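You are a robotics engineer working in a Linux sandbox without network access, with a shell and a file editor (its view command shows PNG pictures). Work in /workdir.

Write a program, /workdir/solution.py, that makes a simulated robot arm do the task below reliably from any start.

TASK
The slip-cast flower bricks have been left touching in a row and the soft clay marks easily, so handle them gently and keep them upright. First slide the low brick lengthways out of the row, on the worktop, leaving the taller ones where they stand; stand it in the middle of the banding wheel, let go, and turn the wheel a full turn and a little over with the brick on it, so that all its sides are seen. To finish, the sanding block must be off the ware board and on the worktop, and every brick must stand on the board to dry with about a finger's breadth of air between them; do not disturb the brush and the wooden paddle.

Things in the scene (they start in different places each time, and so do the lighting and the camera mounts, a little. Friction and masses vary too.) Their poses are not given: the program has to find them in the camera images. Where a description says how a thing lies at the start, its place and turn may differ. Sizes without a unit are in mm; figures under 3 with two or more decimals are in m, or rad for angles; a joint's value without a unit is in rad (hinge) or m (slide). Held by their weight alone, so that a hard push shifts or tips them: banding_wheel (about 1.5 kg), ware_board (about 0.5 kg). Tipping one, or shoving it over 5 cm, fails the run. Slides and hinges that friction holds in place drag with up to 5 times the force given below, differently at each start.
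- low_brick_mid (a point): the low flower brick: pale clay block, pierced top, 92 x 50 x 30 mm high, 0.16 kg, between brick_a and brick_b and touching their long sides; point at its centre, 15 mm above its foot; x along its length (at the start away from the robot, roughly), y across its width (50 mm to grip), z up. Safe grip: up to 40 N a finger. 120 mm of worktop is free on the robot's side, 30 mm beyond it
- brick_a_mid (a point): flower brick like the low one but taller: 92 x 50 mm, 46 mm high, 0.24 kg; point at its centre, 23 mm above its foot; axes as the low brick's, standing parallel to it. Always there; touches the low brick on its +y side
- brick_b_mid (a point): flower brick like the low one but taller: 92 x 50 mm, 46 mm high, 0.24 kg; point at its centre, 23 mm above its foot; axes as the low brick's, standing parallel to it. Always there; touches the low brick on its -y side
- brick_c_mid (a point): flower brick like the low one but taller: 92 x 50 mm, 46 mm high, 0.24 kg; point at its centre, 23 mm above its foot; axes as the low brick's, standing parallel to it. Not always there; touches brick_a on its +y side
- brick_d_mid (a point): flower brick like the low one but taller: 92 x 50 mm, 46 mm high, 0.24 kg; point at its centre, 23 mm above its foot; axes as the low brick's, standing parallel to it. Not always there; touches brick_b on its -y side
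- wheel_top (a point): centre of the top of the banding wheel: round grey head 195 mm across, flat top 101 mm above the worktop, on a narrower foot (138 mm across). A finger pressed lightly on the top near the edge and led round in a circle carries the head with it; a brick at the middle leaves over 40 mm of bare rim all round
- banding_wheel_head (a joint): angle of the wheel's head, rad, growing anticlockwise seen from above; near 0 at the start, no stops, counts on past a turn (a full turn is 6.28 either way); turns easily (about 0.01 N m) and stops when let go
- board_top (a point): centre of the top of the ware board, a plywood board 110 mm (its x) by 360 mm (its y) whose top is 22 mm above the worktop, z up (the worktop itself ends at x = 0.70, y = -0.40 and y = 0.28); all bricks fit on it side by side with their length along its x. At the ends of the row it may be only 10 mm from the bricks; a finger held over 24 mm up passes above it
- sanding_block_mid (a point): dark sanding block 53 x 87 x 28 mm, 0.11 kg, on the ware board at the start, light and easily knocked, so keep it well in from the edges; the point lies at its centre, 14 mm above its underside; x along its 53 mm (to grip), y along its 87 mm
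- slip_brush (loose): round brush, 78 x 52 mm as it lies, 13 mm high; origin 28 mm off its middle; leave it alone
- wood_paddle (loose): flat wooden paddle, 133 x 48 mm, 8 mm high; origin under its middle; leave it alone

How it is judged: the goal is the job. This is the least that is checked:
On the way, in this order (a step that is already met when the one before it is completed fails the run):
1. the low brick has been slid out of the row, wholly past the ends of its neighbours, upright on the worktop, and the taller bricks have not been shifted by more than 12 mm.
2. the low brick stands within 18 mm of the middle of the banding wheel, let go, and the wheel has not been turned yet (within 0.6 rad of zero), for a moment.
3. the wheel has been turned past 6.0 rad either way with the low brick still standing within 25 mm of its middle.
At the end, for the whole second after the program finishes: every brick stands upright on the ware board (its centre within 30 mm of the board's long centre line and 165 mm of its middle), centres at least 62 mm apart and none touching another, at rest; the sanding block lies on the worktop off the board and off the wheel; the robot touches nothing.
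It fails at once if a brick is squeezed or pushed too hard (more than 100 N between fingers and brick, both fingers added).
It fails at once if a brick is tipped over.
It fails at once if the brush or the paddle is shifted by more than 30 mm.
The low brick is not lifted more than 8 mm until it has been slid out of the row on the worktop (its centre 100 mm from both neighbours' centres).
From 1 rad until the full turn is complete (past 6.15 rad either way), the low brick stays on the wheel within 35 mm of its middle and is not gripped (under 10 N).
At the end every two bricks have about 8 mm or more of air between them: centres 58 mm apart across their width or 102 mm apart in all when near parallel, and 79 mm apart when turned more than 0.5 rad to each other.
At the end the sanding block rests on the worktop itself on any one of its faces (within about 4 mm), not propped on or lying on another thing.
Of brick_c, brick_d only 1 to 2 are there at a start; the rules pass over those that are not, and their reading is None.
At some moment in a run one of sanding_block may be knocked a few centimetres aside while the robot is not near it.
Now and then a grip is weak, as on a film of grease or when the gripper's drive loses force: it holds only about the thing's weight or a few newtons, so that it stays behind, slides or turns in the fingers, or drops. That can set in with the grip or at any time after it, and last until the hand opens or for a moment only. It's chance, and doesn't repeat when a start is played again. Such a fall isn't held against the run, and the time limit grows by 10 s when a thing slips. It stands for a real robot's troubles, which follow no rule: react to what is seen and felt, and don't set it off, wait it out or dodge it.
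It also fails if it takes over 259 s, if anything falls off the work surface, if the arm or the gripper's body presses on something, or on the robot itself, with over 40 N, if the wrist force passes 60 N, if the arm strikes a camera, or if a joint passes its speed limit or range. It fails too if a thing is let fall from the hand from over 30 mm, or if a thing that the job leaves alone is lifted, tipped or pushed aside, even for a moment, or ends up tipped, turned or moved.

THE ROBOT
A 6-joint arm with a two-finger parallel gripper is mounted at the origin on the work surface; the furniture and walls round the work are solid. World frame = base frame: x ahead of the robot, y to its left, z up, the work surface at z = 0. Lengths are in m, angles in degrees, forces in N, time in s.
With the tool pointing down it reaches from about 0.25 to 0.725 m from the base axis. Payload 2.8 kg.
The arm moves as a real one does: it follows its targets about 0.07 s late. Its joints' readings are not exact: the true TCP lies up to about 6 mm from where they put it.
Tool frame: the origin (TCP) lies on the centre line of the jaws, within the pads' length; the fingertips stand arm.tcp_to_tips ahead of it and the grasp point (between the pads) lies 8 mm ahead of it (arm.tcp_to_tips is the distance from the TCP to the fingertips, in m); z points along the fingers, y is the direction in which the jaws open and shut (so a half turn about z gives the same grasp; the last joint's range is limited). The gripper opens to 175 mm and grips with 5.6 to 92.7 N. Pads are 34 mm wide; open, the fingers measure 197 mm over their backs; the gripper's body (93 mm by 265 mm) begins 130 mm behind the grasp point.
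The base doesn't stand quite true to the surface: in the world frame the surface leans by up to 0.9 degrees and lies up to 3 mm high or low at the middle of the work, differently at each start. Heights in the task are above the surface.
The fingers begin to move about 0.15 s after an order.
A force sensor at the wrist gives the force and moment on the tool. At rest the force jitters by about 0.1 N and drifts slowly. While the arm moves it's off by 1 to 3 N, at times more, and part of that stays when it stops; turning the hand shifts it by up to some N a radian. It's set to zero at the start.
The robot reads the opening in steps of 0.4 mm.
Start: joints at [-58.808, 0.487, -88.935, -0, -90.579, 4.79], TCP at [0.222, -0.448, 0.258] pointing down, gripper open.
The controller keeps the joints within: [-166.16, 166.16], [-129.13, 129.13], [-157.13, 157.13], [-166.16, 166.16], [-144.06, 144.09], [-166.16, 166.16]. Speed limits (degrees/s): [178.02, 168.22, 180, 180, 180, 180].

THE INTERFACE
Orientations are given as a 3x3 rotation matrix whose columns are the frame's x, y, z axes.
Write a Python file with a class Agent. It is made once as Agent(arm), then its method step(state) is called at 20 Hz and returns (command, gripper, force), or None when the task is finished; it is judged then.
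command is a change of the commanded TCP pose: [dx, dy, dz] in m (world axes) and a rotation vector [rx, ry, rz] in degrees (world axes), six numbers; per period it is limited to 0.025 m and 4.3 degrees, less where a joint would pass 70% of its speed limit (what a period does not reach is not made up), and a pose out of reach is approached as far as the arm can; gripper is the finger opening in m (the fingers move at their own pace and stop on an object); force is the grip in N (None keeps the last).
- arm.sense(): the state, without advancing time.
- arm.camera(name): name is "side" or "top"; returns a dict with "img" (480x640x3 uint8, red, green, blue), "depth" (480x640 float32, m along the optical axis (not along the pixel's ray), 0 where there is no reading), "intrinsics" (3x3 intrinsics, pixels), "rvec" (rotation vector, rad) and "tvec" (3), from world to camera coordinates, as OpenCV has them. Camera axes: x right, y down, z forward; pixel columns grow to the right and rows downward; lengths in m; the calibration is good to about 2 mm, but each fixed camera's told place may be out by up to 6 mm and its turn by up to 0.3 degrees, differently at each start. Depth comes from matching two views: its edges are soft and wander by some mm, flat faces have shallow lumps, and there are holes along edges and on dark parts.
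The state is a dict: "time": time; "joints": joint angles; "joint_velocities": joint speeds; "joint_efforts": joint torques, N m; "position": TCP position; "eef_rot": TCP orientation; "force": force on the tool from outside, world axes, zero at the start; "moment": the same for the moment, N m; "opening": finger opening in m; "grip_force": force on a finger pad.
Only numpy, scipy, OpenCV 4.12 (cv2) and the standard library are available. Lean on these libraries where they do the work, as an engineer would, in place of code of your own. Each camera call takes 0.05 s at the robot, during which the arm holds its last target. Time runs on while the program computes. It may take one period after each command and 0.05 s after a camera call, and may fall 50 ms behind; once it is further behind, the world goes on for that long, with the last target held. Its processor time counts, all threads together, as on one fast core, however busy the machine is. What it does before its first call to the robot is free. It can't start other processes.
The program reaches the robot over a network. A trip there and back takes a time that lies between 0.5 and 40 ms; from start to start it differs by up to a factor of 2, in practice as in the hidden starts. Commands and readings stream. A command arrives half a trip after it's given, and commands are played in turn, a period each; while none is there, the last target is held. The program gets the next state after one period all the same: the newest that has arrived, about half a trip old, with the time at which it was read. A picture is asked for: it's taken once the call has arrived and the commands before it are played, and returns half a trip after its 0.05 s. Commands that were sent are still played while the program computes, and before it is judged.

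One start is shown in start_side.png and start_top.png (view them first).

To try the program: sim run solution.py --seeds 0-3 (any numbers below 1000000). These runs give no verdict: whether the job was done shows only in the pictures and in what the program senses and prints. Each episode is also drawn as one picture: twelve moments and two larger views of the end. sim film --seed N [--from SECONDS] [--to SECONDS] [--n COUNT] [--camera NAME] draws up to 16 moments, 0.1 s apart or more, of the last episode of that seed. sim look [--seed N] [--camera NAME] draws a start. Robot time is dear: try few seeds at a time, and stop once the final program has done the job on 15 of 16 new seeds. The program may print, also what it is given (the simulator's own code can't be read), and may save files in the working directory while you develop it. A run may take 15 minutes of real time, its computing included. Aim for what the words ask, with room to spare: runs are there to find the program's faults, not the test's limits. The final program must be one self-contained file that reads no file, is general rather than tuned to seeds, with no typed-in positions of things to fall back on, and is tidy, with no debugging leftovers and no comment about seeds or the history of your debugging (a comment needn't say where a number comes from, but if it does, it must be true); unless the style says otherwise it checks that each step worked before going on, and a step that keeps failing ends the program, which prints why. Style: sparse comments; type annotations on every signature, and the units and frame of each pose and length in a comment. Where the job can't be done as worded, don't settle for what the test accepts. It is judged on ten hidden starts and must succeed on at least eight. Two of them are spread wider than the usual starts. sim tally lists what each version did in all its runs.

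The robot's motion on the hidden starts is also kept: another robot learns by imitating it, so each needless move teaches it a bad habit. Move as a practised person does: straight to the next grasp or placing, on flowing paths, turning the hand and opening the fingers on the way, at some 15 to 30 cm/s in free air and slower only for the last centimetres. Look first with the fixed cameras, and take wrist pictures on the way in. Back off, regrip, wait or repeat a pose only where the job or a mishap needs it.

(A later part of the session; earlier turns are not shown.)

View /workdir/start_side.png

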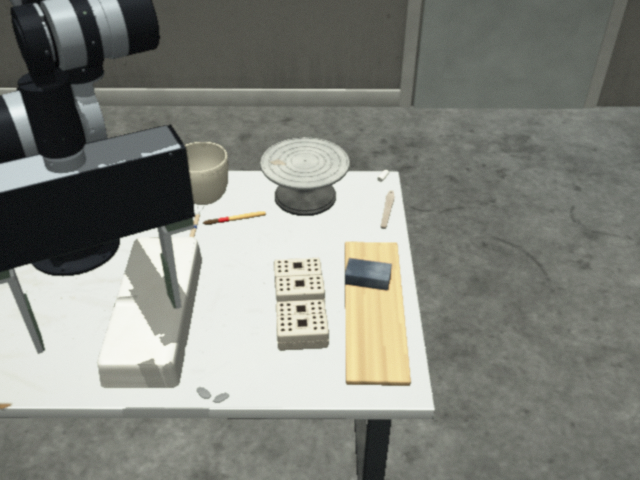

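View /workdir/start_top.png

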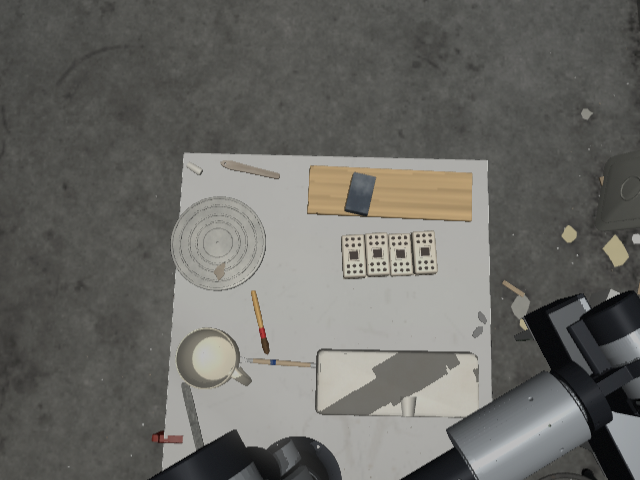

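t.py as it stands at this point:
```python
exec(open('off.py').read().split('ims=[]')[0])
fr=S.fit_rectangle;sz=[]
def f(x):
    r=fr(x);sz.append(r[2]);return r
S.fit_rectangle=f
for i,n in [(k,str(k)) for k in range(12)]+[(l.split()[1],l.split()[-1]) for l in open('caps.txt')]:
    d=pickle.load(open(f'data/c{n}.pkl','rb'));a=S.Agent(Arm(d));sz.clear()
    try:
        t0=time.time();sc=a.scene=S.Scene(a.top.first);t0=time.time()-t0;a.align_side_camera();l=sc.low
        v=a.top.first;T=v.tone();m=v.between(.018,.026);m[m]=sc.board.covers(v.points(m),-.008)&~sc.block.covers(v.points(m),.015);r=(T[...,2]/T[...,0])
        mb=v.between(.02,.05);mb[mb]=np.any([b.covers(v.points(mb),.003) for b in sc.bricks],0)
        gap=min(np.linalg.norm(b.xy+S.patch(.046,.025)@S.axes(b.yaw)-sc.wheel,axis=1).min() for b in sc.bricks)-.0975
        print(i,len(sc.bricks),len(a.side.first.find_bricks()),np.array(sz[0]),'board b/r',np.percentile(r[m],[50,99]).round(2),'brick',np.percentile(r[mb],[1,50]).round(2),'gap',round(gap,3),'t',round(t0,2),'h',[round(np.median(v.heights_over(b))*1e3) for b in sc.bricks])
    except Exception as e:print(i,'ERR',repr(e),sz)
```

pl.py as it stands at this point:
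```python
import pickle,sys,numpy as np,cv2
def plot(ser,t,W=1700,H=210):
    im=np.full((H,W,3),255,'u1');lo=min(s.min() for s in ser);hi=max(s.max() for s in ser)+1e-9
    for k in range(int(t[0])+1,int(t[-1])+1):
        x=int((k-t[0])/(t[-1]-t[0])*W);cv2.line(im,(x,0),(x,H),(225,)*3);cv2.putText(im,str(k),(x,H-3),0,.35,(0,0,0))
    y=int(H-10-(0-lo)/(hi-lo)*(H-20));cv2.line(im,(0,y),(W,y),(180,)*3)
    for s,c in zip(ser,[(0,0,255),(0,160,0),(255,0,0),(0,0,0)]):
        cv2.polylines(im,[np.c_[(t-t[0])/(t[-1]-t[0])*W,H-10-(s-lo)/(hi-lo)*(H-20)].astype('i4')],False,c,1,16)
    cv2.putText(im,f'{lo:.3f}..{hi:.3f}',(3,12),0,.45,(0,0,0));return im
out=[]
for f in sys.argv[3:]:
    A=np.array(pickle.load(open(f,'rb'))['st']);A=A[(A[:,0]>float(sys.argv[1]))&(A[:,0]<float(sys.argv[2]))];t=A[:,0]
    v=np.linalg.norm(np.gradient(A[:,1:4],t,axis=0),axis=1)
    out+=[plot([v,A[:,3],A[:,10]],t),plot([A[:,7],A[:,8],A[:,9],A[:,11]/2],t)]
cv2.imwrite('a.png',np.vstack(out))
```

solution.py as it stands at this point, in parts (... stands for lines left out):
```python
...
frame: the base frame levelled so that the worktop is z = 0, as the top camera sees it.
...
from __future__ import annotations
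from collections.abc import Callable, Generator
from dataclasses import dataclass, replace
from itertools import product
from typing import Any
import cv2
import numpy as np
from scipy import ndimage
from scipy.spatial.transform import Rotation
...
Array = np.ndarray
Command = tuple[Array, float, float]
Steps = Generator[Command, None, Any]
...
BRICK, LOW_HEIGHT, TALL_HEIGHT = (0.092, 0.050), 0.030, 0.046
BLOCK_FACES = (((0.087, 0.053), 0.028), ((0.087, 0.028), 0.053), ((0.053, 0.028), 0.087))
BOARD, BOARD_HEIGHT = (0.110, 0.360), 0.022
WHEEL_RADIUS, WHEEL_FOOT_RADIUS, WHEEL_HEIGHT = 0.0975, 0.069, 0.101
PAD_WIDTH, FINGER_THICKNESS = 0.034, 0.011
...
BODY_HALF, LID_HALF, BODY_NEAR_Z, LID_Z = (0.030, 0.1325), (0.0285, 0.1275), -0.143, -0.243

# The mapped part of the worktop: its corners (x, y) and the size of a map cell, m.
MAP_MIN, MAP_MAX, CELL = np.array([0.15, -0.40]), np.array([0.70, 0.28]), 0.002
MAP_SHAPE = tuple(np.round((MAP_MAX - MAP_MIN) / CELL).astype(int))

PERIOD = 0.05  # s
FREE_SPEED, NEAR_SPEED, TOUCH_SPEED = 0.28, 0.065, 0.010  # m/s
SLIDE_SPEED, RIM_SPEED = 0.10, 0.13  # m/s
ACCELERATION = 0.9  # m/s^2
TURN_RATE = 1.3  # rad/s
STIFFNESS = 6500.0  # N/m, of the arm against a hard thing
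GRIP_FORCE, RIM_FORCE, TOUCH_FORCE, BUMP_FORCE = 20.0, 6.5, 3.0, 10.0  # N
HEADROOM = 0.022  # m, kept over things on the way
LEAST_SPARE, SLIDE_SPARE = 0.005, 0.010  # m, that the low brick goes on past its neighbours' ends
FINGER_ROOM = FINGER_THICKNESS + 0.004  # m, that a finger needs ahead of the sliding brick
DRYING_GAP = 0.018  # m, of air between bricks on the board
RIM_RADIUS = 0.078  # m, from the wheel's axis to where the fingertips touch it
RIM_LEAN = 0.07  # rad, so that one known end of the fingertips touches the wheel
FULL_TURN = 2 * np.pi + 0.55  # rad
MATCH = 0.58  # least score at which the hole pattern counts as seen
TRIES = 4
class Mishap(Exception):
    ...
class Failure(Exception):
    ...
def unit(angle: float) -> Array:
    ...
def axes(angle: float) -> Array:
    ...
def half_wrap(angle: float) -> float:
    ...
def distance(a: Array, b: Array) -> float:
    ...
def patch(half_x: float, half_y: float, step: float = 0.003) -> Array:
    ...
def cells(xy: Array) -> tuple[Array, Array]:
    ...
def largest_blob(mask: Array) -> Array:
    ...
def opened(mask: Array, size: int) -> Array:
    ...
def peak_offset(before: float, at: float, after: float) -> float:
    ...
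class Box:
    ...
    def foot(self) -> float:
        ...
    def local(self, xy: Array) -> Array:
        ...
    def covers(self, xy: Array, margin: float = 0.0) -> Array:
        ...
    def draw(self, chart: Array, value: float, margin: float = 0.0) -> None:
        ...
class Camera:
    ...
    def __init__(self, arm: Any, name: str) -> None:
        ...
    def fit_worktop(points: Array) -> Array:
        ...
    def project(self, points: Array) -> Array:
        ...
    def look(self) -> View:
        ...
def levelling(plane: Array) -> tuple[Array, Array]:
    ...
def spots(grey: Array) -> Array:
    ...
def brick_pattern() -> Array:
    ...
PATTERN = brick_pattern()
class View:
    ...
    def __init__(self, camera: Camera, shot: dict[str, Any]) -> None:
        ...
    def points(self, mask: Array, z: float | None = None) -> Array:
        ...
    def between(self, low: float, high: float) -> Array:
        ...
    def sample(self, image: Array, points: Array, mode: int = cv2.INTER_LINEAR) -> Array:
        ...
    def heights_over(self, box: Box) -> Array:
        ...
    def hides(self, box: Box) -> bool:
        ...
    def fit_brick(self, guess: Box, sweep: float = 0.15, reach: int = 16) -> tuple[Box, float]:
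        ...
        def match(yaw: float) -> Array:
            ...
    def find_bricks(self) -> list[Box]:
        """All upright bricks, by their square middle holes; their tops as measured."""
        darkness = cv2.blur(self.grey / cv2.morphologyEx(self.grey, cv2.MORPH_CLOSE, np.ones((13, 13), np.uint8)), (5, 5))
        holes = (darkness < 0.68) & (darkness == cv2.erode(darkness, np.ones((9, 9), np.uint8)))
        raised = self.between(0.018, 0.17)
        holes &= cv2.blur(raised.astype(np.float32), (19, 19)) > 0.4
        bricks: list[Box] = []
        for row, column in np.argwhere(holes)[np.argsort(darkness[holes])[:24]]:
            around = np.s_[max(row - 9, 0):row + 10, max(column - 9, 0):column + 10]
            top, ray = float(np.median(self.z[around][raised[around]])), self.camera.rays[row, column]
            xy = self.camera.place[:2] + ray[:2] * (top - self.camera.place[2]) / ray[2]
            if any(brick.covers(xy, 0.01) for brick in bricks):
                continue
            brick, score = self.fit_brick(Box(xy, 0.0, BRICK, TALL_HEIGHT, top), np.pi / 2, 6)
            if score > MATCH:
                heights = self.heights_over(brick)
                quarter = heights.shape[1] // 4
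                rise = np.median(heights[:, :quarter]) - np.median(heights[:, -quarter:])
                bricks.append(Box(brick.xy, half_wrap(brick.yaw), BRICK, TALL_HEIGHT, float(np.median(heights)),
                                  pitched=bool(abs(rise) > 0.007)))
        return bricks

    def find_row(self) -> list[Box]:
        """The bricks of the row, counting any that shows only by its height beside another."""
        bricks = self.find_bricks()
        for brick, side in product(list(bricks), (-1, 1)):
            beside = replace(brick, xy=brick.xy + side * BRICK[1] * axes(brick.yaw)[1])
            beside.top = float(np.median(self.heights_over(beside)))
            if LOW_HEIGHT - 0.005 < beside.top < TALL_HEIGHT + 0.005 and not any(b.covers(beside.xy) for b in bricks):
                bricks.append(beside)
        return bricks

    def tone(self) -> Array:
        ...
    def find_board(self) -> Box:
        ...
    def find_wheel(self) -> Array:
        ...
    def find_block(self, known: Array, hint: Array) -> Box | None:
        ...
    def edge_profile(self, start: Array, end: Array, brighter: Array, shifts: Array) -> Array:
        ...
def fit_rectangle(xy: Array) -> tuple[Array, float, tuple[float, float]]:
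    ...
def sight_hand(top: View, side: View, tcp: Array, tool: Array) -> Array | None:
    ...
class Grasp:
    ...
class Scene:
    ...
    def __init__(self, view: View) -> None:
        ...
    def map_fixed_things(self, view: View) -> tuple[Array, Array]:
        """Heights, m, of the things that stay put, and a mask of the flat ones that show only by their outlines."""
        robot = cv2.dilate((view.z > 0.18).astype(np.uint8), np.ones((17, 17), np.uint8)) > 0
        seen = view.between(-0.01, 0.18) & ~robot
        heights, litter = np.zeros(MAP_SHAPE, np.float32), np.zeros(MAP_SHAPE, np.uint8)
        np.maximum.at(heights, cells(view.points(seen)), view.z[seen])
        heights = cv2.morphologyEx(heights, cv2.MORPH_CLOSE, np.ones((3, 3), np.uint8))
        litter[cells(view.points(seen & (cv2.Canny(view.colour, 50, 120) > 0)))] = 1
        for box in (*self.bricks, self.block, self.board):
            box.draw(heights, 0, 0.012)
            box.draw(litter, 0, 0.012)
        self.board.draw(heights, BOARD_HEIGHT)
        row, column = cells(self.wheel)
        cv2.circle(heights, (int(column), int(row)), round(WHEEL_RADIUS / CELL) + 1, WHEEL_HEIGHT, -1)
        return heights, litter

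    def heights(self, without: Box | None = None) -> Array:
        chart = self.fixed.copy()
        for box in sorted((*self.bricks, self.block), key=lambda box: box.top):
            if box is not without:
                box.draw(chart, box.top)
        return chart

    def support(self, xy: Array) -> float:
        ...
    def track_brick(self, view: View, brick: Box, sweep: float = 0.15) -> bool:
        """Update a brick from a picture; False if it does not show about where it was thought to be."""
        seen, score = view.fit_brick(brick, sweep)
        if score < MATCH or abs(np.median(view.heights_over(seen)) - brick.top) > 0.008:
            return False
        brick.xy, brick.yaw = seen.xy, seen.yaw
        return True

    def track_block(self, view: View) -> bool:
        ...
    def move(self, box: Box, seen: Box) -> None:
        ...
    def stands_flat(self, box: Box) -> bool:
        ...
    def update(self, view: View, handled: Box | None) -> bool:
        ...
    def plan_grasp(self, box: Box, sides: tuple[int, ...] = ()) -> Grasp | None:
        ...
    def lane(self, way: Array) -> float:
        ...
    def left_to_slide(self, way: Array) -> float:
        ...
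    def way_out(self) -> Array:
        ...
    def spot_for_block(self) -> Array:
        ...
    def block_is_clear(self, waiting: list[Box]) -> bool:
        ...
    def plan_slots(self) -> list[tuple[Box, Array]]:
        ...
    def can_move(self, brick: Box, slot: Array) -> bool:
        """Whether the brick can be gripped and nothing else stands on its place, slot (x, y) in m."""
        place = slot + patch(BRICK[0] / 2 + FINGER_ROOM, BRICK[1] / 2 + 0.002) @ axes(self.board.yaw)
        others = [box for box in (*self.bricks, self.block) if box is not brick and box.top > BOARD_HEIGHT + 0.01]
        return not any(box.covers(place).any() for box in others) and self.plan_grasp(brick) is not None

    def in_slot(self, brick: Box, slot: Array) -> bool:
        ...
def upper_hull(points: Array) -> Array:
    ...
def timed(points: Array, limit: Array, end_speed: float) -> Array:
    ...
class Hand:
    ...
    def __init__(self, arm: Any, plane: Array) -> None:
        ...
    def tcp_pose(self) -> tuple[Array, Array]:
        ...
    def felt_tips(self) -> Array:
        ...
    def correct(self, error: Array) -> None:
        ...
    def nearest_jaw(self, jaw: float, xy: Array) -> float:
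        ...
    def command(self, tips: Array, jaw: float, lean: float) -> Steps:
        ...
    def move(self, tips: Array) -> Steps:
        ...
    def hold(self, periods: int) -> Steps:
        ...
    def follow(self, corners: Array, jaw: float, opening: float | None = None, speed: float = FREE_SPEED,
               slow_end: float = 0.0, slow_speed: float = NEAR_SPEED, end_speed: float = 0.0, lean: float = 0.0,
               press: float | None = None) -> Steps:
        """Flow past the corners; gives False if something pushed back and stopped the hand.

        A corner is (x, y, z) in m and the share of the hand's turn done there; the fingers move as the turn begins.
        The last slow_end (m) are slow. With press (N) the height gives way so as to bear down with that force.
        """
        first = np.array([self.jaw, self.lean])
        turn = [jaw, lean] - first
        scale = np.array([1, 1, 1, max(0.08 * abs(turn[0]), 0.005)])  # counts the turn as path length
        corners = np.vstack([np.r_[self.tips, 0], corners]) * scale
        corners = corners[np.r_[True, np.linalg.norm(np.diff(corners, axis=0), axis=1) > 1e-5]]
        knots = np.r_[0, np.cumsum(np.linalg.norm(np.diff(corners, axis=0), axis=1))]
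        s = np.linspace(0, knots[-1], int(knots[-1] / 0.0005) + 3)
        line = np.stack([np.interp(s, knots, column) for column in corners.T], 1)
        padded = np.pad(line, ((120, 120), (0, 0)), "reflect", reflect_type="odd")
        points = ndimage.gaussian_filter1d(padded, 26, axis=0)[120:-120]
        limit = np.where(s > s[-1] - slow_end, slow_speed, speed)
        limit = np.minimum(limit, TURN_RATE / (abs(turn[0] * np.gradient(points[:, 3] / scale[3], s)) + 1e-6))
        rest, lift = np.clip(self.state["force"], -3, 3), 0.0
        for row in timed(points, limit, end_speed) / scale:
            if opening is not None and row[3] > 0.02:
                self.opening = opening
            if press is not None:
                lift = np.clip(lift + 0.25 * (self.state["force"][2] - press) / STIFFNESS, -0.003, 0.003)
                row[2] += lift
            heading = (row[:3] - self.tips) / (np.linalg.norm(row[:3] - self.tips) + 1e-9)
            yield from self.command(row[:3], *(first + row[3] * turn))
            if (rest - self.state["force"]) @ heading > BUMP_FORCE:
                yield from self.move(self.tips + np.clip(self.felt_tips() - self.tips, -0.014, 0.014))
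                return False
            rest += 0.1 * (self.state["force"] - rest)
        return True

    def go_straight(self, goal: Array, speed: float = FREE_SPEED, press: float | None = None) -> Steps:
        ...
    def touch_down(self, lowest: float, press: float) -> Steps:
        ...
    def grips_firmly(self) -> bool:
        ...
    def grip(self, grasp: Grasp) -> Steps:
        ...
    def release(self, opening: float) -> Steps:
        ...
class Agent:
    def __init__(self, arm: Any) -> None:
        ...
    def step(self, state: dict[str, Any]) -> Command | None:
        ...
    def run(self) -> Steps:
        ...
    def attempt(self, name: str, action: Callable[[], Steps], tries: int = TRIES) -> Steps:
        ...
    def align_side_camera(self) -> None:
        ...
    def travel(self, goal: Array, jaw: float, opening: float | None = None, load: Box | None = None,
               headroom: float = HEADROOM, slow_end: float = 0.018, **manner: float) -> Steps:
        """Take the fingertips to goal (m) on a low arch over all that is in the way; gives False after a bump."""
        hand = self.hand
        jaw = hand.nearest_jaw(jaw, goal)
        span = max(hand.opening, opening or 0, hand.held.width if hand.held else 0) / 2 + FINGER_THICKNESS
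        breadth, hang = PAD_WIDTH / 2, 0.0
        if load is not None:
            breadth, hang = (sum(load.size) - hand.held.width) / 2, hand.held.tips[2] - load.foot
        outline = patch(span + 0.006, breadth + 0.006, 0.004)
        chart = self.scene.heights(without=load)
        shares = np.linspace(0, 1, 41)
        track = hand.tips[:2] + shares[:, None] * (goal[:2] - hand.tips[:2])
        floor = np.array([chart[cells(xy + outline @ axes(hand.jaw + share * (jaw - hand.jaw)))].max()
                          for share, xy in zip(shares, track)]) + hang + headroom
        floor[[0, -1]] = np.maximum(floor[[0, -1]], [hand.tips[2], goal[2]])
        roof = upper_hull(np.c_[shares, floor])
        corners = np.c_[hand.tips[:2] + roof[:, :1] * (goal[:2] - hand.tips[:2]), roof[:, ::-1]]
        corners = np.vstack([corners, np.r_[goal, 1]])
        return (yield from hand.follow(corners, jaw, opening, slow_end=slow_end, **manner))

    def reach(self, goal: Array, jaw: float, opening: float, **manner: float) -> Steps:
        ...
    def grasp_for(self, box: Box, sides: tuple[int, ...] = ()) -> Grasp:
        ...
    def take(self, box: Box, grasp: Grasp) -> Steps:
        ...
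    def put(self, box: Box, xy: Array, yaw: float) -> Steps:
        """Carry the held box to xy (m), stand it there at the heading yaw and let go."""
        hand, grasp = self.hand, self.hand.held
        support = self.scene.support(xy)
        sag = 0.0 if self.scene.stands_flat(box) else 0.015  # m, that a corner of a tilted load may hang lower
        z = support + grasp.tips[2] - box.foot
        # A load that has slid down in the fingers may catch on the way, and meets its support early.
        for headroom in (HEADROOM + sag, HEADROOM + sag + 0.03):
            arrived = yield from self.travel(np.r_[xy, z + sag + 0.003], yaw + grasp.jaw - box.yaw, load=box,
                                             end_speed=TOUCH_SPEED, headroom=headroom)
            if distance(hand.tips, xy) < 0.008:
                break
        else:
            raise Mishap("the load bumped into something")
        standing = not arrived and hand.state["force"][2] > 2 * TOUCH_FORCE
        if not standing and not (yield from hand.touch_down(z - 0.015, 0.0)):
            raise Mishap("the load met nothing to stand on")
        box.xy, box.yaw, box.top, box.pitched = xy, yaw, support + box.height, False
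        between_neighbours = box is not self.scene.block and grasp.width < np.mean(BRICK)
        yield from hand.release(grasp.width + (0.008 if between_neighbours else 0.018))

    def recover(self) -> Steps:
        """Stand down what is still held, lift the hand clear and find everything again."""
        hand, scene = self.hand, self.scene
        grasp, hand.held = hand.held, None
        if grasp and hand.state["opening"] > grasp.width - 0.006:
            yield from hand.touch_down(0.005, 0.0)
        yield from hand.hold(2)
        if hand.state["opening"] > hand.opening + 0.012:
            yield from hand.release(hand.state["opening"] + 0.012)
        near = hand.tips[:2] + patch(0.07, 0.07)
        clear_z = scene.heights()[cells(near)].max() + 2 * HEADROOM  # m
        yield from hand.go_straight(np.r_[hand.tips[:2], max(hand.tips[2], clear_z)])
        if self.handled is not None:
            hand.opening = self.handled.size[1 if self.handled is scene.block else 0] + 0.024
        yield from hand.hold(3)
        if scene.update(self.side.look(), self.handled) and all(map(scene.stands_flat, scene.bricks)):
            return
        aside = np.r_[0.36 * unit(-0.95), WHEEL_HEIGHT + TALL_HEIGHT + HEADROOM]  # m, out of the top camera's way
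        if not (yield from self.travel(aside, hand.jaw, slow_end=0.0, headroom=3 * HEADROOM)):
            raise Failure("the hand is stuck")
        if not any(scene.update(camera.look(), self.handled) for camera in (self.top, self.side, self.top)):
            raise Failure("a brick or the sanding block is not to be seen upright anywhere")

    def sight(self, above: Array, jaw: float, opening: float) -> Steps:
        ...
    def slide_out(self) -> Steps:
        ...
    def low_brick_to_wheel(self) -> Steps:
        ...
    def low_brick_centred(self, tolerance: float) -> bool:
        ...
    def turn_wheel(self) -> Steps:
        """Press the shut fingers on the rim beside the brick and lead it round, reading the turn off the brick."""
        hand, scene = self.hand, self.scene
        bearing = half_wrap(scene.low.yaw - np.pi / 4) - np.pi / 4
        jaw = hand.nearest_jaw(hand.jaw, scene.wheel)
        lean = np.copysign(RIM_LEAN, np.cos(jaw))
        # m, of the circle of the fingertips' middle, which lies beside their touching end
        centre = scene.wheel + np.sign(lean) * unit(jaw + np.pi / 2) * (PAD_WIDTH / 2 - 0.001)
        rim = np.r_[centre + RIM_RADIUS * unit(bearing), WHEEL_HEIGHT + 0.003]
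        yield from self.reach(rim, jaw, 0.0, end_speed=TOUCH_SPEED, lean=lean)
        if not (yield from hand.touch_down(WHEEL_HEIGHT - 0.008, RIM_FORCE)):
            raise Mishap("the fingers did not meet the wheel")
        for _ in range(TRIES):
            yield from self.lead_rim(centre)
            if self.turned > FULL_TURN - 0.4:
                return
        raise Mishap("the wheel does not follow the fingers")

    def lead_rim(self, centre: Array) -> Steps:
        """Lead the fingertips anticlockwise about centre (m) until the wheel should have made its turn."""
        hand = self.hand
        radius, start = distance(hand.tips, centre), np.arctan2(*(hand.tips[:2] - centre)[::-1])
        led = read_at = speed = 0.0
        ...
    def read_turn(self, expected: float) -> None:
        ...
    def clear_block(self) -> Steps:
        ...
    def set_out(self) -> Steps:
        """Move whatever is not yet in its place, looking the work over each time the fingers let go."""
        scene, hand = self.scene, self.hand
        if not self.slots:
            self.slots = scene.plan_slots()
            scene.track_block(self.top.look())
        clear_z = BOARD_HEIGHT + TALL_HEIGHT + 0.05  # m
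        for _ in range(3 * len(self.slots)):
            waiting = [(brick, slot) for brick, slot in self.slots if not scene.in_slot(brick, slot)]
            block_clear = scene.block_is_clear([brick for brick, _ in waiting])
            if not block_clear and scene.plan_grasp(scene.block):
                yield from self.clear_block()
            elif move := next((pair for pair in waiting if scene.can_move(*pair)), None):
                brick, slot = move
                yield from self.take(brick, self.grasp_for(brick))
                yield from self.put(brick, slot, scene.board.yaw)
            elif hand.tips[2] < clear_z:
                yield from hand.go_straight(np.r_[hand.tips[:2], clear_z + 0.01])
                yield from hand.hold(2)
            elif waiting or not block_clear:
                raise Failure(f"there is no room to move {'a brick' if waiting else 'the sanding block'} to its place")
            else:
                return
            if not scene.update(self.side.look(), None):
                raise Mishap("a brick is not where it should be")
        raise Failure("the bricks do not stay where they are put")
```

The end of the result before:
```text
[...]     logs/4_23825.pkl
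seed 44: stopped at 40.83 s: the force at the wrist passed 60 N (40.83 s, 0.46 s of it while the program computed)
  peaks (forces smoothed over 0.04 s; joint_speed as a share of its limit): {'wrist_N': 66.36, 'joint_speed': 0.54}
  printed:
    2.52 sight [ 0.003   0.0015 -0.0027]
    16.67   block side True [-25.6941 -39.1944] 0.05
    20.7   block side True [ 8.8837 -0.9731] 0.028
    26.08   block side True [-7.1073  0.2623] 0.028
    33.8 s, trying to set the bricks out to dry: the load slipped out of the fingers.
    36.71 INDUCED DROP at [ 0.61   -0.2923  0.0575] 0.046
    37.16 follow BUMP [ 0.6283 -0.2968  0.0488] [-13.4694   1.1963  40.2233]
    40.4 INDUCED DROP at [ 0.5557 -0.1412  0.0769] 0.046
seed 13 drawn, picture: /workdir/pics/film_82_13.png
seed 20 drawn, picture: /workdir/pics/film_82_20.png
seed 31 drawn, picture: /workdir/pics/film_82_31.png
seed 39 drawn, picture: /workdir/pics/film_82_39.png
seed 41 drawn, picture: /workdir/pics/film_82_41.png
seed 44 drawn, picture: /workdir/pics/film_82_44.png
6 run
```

```bash
cd /workdir; python3 - <<'E'
exec(open('ed.py').read())
rep("20.0, 6.5, 3.0, 10.0","15.0, 6.5, 3.0, 10.0")
rep("SLIDE_SPEED, RIM_SPEED = 0.10, 0.13","SLIDE_SPEED, RIM_SPEED, LOWERING_SPEED = 0.10, 0.13, 0.14")
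rep('''        rest, lift = np.clip(self.state["force"], -3, 3), 0.0
''','''        if self.held:
            limit = np.minimum(limit, LOWERING_SPEED / np.maximum(-np.gradient(points[:, 2], s), 1e-6))
        carrying = self.held is not None and press is None and self.grips_firmly()
        rest, lift = np.clip(self.state["force"], -3, 3), 0.0
''')
rep('''                return False
            rest +=''','''                return False
            if carrying and not self.grips_firmly():
                yield from self.hold(3)
                return False
            rest +=''')
rep("gives False if something pushed back and stopped the hand.","gives False if stopped because something pushed back or the grip weakened.")
rep("in the way; gives False after a bump.","in the way; False if stopped short.")
sect("        # A load that has slid","        standing =",'''        for _ in range(TRIES):
            arrived = yield from self.travel(np.r_[xy, z + sag + 0.003], yaw + grasp.jaw - box.yaw, load=box,
                                             headroom=HEADROOM + sag, end_speed=TOUCH_SPEED)
            if distance(hand.tips, xy) < 0.008:
                break
            if distance(hand.tips, box.xy) < 0.010 and not hand.grips_firmly():
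                raise Mishap("the grip has gone weak")
            sag = 0.025
        else:
            raise Mishap("the load bumped into something")
''')
rep("# m, that a corner of a tilted load may hang lower","# m, that a tilted or slipped load may hang lower")
rep("all(map(scene.stands_flat, scene.bricks))","all(map(scene.stands_flat, scene.loose))")
rep("    def heights(self,",'''    @property
    def loose(self) -> list[Box]:
        return [*self.bricks, self.block]

    def heights(self,''')
rep("sorted((*self.bricks, self.block), key","sorted(self.loose, key")
rep("for box in (*self.bricks, self.block) if","for box in self.loose if")
rep("for box in (*self.bricks, self.block, self.board):","for box in (*self.loose, self.board):")
rep('raise Failure(f"there is no room to move','raise Mishap(f"there is no room to move')
save()
E
python3 t.py | grep ERR
```

```text
16: ERR Failure('a row with one low brick was not found (6 bricks seen)') [(0.35923541259765623, 0.11105574798583985)]
```

```bash
cd /workdir; python3 - <<'E'
exec(open('ed.py').read())
sect("            beside.top = float(np.median","        return bricks\n\n    def tone",'''            low, beside.top, high = np.percentile(self.heights_over(beside), (15, 50, 85))
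            level = high - low < 0.008 and LOW_HEIGHT - 0.005 < beside.top < TALL_HEIGHT + 0.005
            if level and not any(other.covers(beside.xy) for other in bricks):
                bricks.append(beside)
''')
save()
E
python3 t.py | awk '$2!=$3'; rm logs/* verbose; cat solution.py tail.py > dbg.py; sim run dbg.py --seeds 100-111 | grep -v -E "grip op|touch_down True|drawn"
```

```text
seed 100: ran (41.49 s, 0.27 s of it while the program computed)
  peaks (forces smoothed over 0.04 s; joint_speed as a share of its limit): {'wrist_N': 17.59, 'joint_speed': 0.5}
  printed:
    2.19 sight [-0.0048 -0.0063 -0.0009]
    11.28 turn exp 1.44 got 1.95 total 1.95 off [6.1973 2.8084]
    14.61 turn exp 4.64 got 4.85 total 6.81 off [ 1.406  -2.6102]
    16.43   block side True [ 1.2916 -4.0388] 0.05
    25.34   block side True [36.9822 -3.4544] 0.028
    30.02   block side True [0.4103 4.6176] 0.028
    34.55   block side True [  0.6043 -10.8757] 0.028
    39.18   block side False [0. 0.] 0.028
    40.02   block side True [-0.0511  7.633 ] 0.028
    Done: the bricks stand on the ware board.
    final [((-1, -103), 0.0), ((-1, -35), -0.0), ((-1, 34), 0.0), ((-1, 101), -0.0)] block [ 0.5253 -0.0377] 0.028
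    logs/3_22666.pkl
seed 101: ran (47.99 s, 0.44 s of it while the program computed)
  peaks (forces smoothed over 0.04 s; joint_speed as a share of its limit): {'wrist_N': 17.49, 'joint_speed': 0.36}
  printed:
    2.53 sight [-0.0024  0.0012 -0.0021]
    11.26 turn exp 1.45 got 1.8 total 1.8 off [4.8817 2.4893]
    14.58 turn exp 4.78 got 5.1 total 6.91 off [ 3.139  -2.3311]
    20.86   block side True [ 9.0991 -5.1284] 0.028
    25.88   block side True [-8.5285  1.4906] 0.028
    31.06   block side True [-51.6053  21.0169] 0.028
    Done: the bricks stand on the ware board.
    final [((2, -136), 0.0), ((1, -69), -0.0), ((2, 0), -0.0), ((1, 68), -0.0), ((1, 135), 0.0)] block [0.2858 0.0345] 0.028
    logs/1_24366.pkl
seed 102: ran (45.88 s, 0.34 s of it while the program computed)
  peaks (forces smoothed over 0.04 s; joint_speed as a share of its limit): {'wrist_N': 15.87, 'joint_speed': 0.34}
  printed:
    2.33 sight [0.003  0.0063 0.0012]
    11.28 turn exp 1.42 got 1.81 total 1.81 off [7.7882 2.2229]
    14.66 turn exp 4.77 got 5.02 total 6.83 off [ 2.5452 -1.5182]
    Done: the bricks stand on the ware board.
    final [((0, -136), 0.0), ((0, -68), 0.0), ((0, -1), -0.01), ((0, 68), 0.0), ((0, 135), -0.0)] block [ 0.4253 -0.0032] 0.028
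    logs/0_26870.pkl
seed 103: ran (42.18 s, 0.26 s of it while the program computed)
  peaks (forces smoothed over 0.04 s; joint_speed as a share of its limit): {'wrist_N': 19.67, 'joint_speed': 0.51}
  printed:
    2.36 sight [-0.0015  0.0117  0.0018]
    12.68 turn exp 1.41 got 1.88 total 1.88 off [13.7371  3.8217]
    15.96 turn exp 4.7 got 4.96 total 6.84 off [ 8.1447 -1.195 ]
    21.73   block side True [ 6.839  -1.2448] 0.028
    26.66   block side True [-7.4401 -0.9618] 0.028
    35.58   block side True [-23.8199  60.3061] 0.028
    Done: the bricks stand on the ware board.
    final [((1, -102), 0.01), ((0, -34), 0.0), ((0, 34), 0.0), ((0, 100), -0.01)] block [0.3609 0.0192] 0.028
    logs/2_24831.pkl
seed 104: ran (49.53 s, 0.57 s of it while the program computed)
  peaks (forces smoothed over 0.04 s; joint_speed as a share of its limit): {'wrist_N': 20.82, 'joint_speed': 0.48}
  printed:
    2.67 sight [-0.0069  0.0018 -0.0015]
    11.47 turn exp 1.45 got 2.01 total 2.01 off [ 4.3865 -2.8388]
    14.72 turn exp 4.58 got 4.74 total 6.75 off [-0.2063 -4.4656]
    20.84   block side True [5.9593 0.3634] 0.028
    23.6 s, trying to set the bricks out to dry: the load slipped out of the fingers.
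    24.34   block side True [-8.3189 -4.6395] 0.028
    28.71   block side True [-63.4155  33.8234] 0.028
    Done: the bricks stand on the ware board.
    final [((-2, -136), 0.0), ((-2, -68), 0.0), ((-2, 0), -0.0), ((-2, 69), -0.0), ((-2, 136), -0.0)] block [0.289  0.0338] 0.028
    logs/6_22731.pkl
seed 105: ran (46.98 s, 0.55 s of it while the program computed)
  peaks (forces smoothed over 0.04 s; joint_speed as a share of its limit): {'wrist_N': 28.02, 'joint_speed': 0.54}
  printed:
    2.42 sight [ 0.0015  0.0105 -0.0006]
    14.57 turn exp 1.41 got 1.89 total 1.89 off [6.6556 4.2286]
    17.76 turn exp 4.7 got 4.73 total 6.62 off [ 2.5696 -4.1361]
    24.33   block side True [8.4951 1.3978] 0.028
    30.08   block side True [-7.9668 -3.5892] 0.028
    44.67   block side True [-46.5453  29.4521] 0.028
    Done: the bricks stand on the ware board.
    final [((0, -103), 0.0), ((0, -34), -0.01), ((0, 34), -0.0), ((0, 101), 0.0)] block [0.3061 0.0135] 0.028
    logs/5_24919.pkl
seed 106: ran (54.93 s, 0.62 s of it while the program computed)
  peaks (forces smoothed over 0.04 s; joint_speed as a share of its limit): {'wrist_N': 12.74, 'joint_speed': 0.54}
  printed:
    2.35 sight [-0.0042 -0.0027 -0.0048]
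    11.08 turn exp 1.45 got 1.82 total 1.82 off [ 4.4167 -0.6129]
    14.42 turn exp 4.77 got 5.1 total 6.91 off [ 1.6053 -3.2515]
    18.29 follow BUMP [ 0.6179 -0.2345  0.0402] [-0.5302  0.3072  1.2303]
    18.3 s, trying to set the bricks out to dry: the grip has gone weak.
    21.74   block side True [-0.5986  4.7453] 0.05
    25.87   block side False [0. 0.] 0.028
    43.7 s, trying to set the bricks out to dry: the load slipped out of the fingers.
    52.62   block side True [ -7.8668 -33.7841] 0.028
    Done: the bricks stand on the ware board.
    final [((0, -137), -0.0), ((-1, -69), -0.0), ((-1, 1), 0.0), ((-1, 68), 0.0), ((-1, 136), 0.0)] block [ 0.344  -0.0387] 0.028
    logs/7_22315.pkl
seed 107: ran (43.11 s, 0.54 s of it while the program computed)
  peaks (forces smoothed over 0.04 s; joint_speed as a share of its limit): {'wrist_N': 14.79, 'joint_speed': 0.51}
  printed:
    2.52 sight [-0.0024 -0.003  -0.0039]
    11.45 turn exp 1.44 got 1.97 total 1.97 off [4.3277 2.7449]
    14.82 turn exp 4.62 got 4.96 total 6.93 off [ 2.0302 -2.1835]
    21.32   block side False [0. 0.] 0.028
    26.25   block side True [ 19.6764 -23.1301] 0.028
    31.23   block side False [0. 0.] 0.028
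    35.87   block side False [0. 0.] 0.028
    40.76   block side True [ 0.5407 -8.388 ] 0.028
    Done: the bricks stand on the ware board.
    final [((0, -102), -0.0), ((0, -34), 0.0), ((0, 34), -0.01), ((-1, 102), -0.01)] block [ 0.4733 -0.0138] 0.028
    logs/4_23657.pkl
seed 108: ran (53.78 s, 0.8 s of it while the program computed)
  peaks (forces smoothed over 0.04 s; joint_speed as a share of its limit): {'wrist_N': 13.53, 'joint_speed': 0.54}
  printed:
    2.73 sight [-0.0033 -0.0039  0.0033]
    11.47 turn exp 1.45 got 1.77 total 1.77 off [5.3706 2.0665]
    14.82 turn exp 4.81 got 5.1 total 6.87 off [ 3.311  -2.2616]
    20.79   block side True [ 8.7794 -1.3106] 0.028
    25.83   block side True [-7.0164 -1.5299] 0.028
    35.68   block side True [ 33.381  -28.2006] 0.028
    Done: the bricks stand on the ware board.
    final [((1, -137), 0.0), ((1, -68), -0.01), ((1, 0), -0.0), ((1, 68), 0.0), ((1, 136), 0.01)] block [ 0.3863 -0.2515] 0.028
    logs/8_23178.pkl
seed 109: ran (59.67 s, 0.83 s of it while the program computed)
  peaks (forces smoothed over 0.04 s; joint_speed as a share of its limit): {'wrist_N': 16.81, 'joint_speed': 0.52}
  printed:
    2.76 sight [-0.0066 -0.0069  0.0036]
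    11.5 turn exp 1.44 got 1.81 total 1.81 off [4.8458 0.9114]
    14.85 turn exp 4.77 got 5.03 total 6.85 off [ 2.5004 -3.2173]
    18.8 s, trying to set the bricks out to dry: the load slipped out of the fingers.
    19.58   block side False [0. 0.] 0.05
    27.02   block side True [8.5645 2.4097] 0.028
    32.64   block side True [-7.3668 -2.0546] 0.028
    35.63 follow BUMP [ 0.4733 -0.2843  0.0317] [0.3171 0.0169 2.7392]
    35.83 follow BUMP [ 0.4733 -0.2843  0.0328] [ 0.6436  0.1623 -0.0452]
    35.8 s, trying to set the bricks out to dry: the grip has gone weak.
    38.63 touch_down False z 6.4 exp 20.0
    Done: the bricks stand on the ware board.
    final [((-1, -137), -0.0), ((-1, -69), 0.0), ((0, 0), 0.0), ((0, 68), -0.0), ((0, 136), -0.0)] block [ 0.3559 -0.1839] 0.028
    logs/10_23837.pkl
seed 110: ran (55.4 s, 0.64 s of it while the program computed)
  peaks (forces smoothed over 0.04 s; joint_speed as a share of its limit): {'wrist_N': 23.58, 'joint_speed': 0.43}
  printed:
    2.51 sight [-0.0123  0.0015  0.0006]
    11.19 turn exp 1.45 got 1.81 total 1.81 off [3.9104 0.5734]
    14.62 turn exp 4.77 got 5.1 total 6.91 off [ 0.9958 -2.7218]
    20.93   block side True [ 8.1788 -4.4172] 0.028
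    24.21   block side True [7.1404 1.1162] 0.028
    27.49   block side True [ 6.6374 -3.2332] 0.028
    33.38   block side True [-7.4099  1.38  ] 0.028
    38.41   block side True [ 10.534  -39.0956] 0.028
    Done: the bricks stand on the ware board.
    final [((-1, -137), -0.0), ((-2, -68), 0.0), ((-2, 0), -0.0), ((-2, 68), -0.0), ((-2, 135), 0.0)] block [ 0.3387 -0.319 ] 0.028
    logs/11_23000.pkl
seed 111: ran (42.27 s, 0.33 s of it while the program computed)
  peaks (forces smoothed over 0.04 s; joint_speed as a share of its limit): {'wrist_N': 17.82, 'joint_speed': 0.47}
  printed:
    2.18 sight [-0.0033 -0.0045  0.0018]
    11.27 turn exp 1.41 got 1.87 total 1.87 off [3.5211 6.3895]
    14.7 turn exp 4.72 got 5.12 total 6.99 off [ 3.5053 -0.738 ]
    25.84   block side True [51.3492 33.9892] 0.028
    Done: the bricks stand on the ware board.
    final [((0, -103), -0.0), ((-1, -35), 0.0), ((-1, 33), -0.0), ((0, 101), -0.02)] block [ 0.4429 -0.0136] 0.028
    logs/9_26416.pkl
12 run
```

```bash
cd /workdir; cat > t5.py <<'E'
exec(open('off.py').read().split('ims=[]')[0])
ims=[]
for f in sorted(glob.glob('logs/*'),key=lambda f:int(f[5:].split('_')[0])):
    L=pickle.load(open(f,'rb'));V=L['views'];d={}
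    for n in('top','side'):
        d[n]=dict([v for v in V if v[1]==n][0][2]);d[n]['img'],d[n]['depth']=L['first'][n]
    d['state']=V[0][3];a=S.Agent(Arm(d));sc=a.scene=S.Scene(a.top.first);a.align_side_camera()
    sv=[v for v in V if v[1]=='side'][1:4];o=[]
    for v in sv:
        w=S.View(a.side,v[2]);b,q=w.fit_brick(S.replace(sc.low,xy=sc.wheel,top=.131),np.pi/2);o.append(((b.xy-sc.wheel)*1e3).round(1))
    # shift of the wheel's foot, first against last picture
    p=a.side.project(np.r_[sc.wheel-[0,.045],.012]).astype(int);g=lambda im:cv2.cvtColor(im,7).astype('f4')
    A=g(L['first']['side'][0])[p[1]-8:p[1]+16,p[0]-40:p[0]+40];B=g(sv[2][2]['img'])[p[1]-18:p[1]+26,p[0]-50:p[0]+50]
    up=lambda x:cv2.resize(np.minimum(x,x.max()*.8),None,fx=4,fy=4,interpolation=2);m=cv2.minMaxLoc(cv2.matchTemplate(up(B),up(A),5))[3]
    print(f,*o,'foot shift px',np.array(m)/4-10)
    last=[v for v in V if v[1]=='side'][-1][2]['img'];p=a.side.project(np.array([.33,.03,0])).astype(int);sl=np.s_[p[1]-50:p[1]+50,p[0]-70:p[0]+70]
    ims.append(cv2.resize(np.vstack([L['first']['side'][0][sl],last[sl]])[...,::-1],None,fx=2.2,fy=2.2,interpolation=2))
cv2.imwrite('a.png',np.vstack([np.hstack(ims[:6]),np.hstack(ims[6:])]))
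E
python3 t5.py
```

View /workdir/a.png

```text
logs/0_26870.pkl [-0.5 -0.6] [7.7 2.5] [ 2.5 -1.1] foot shift px [0. 0.]
logs/1_24366.pkl [-0.  -0.1] [4.7 2.5] [ 3.  -2.4] foot shift px [0.25 0.5 ]
logs/2_24831.pkl [6.4 0.2] [13.7  4.1] [ 8.1 -1.1] foot shift px [3.75 0.25]
logs/3_22666.pkl [-1.8 -2.2] [6.  2.9] [ 1.2 -2.5] foot shift px [0. 0.]
logs/4_23657.pkl [-1.3 -2.5] [4.2 2.8] [ 1.9 -2.2] foot shift px [0. 0.]
logs/5_24919.pkl [ 0.9 -3.9] [6.7 4.4] [ 2.6 -3.9] foot shift px [0. 0.]
logs/6_22731.pkl [-1.4 -2.9] [ 4.4 -2.7] [-0.1 -4.4] foot shift px [0. 0.]
logs/7_22315.pkl [-0.8 -3.1] [ 4.4 -0.5] [ 1.6 -3.1] foot shift px [0. 0.]
logs/8_23178.pkl [ 0.6 -1.3] [5.3 2.1] [ 3.3 -2.2] foot shift px [0.25 0.5 ]
logs/9_26416.pkl [-0.6 -2.8] [3.4 6.7] [ 3.3 -0.5] foot shift px [ 0.   -0.25]
logs/10_23837.pkl [ 0.4 -3. ] [4.8 0.8] [ 2.5 -3.4] foot shift px [0. 0.]
logs/11_23000.pkl [-1.5 -1.7] [3.7 0.5] [ 0.8 -2.8] foot shift px [0.   0.25]
```

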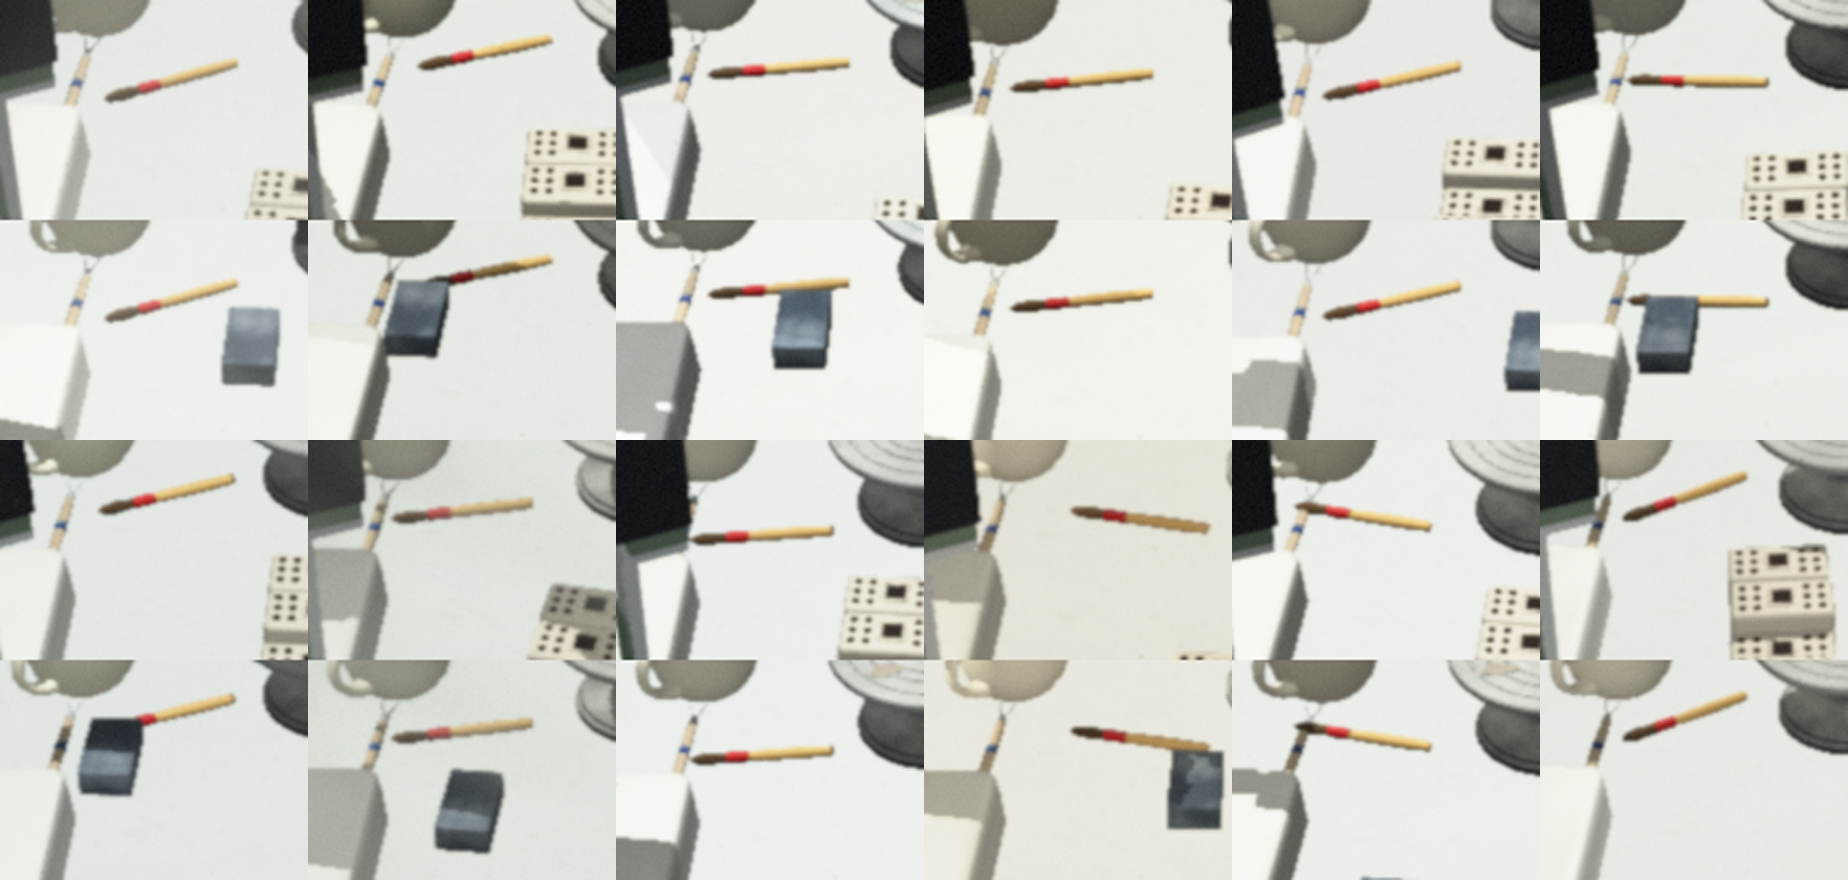

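```bash
cd /workdir; python3 pl.py 3 18 logs/2_24831.pkl logs/5_24919.pkl; sim film --seed 103 --from 5 --to 10 --n 12 --camera side
```

View /workdir/a.png

```text
picture: /workdir/pics/part_3_103.png
```

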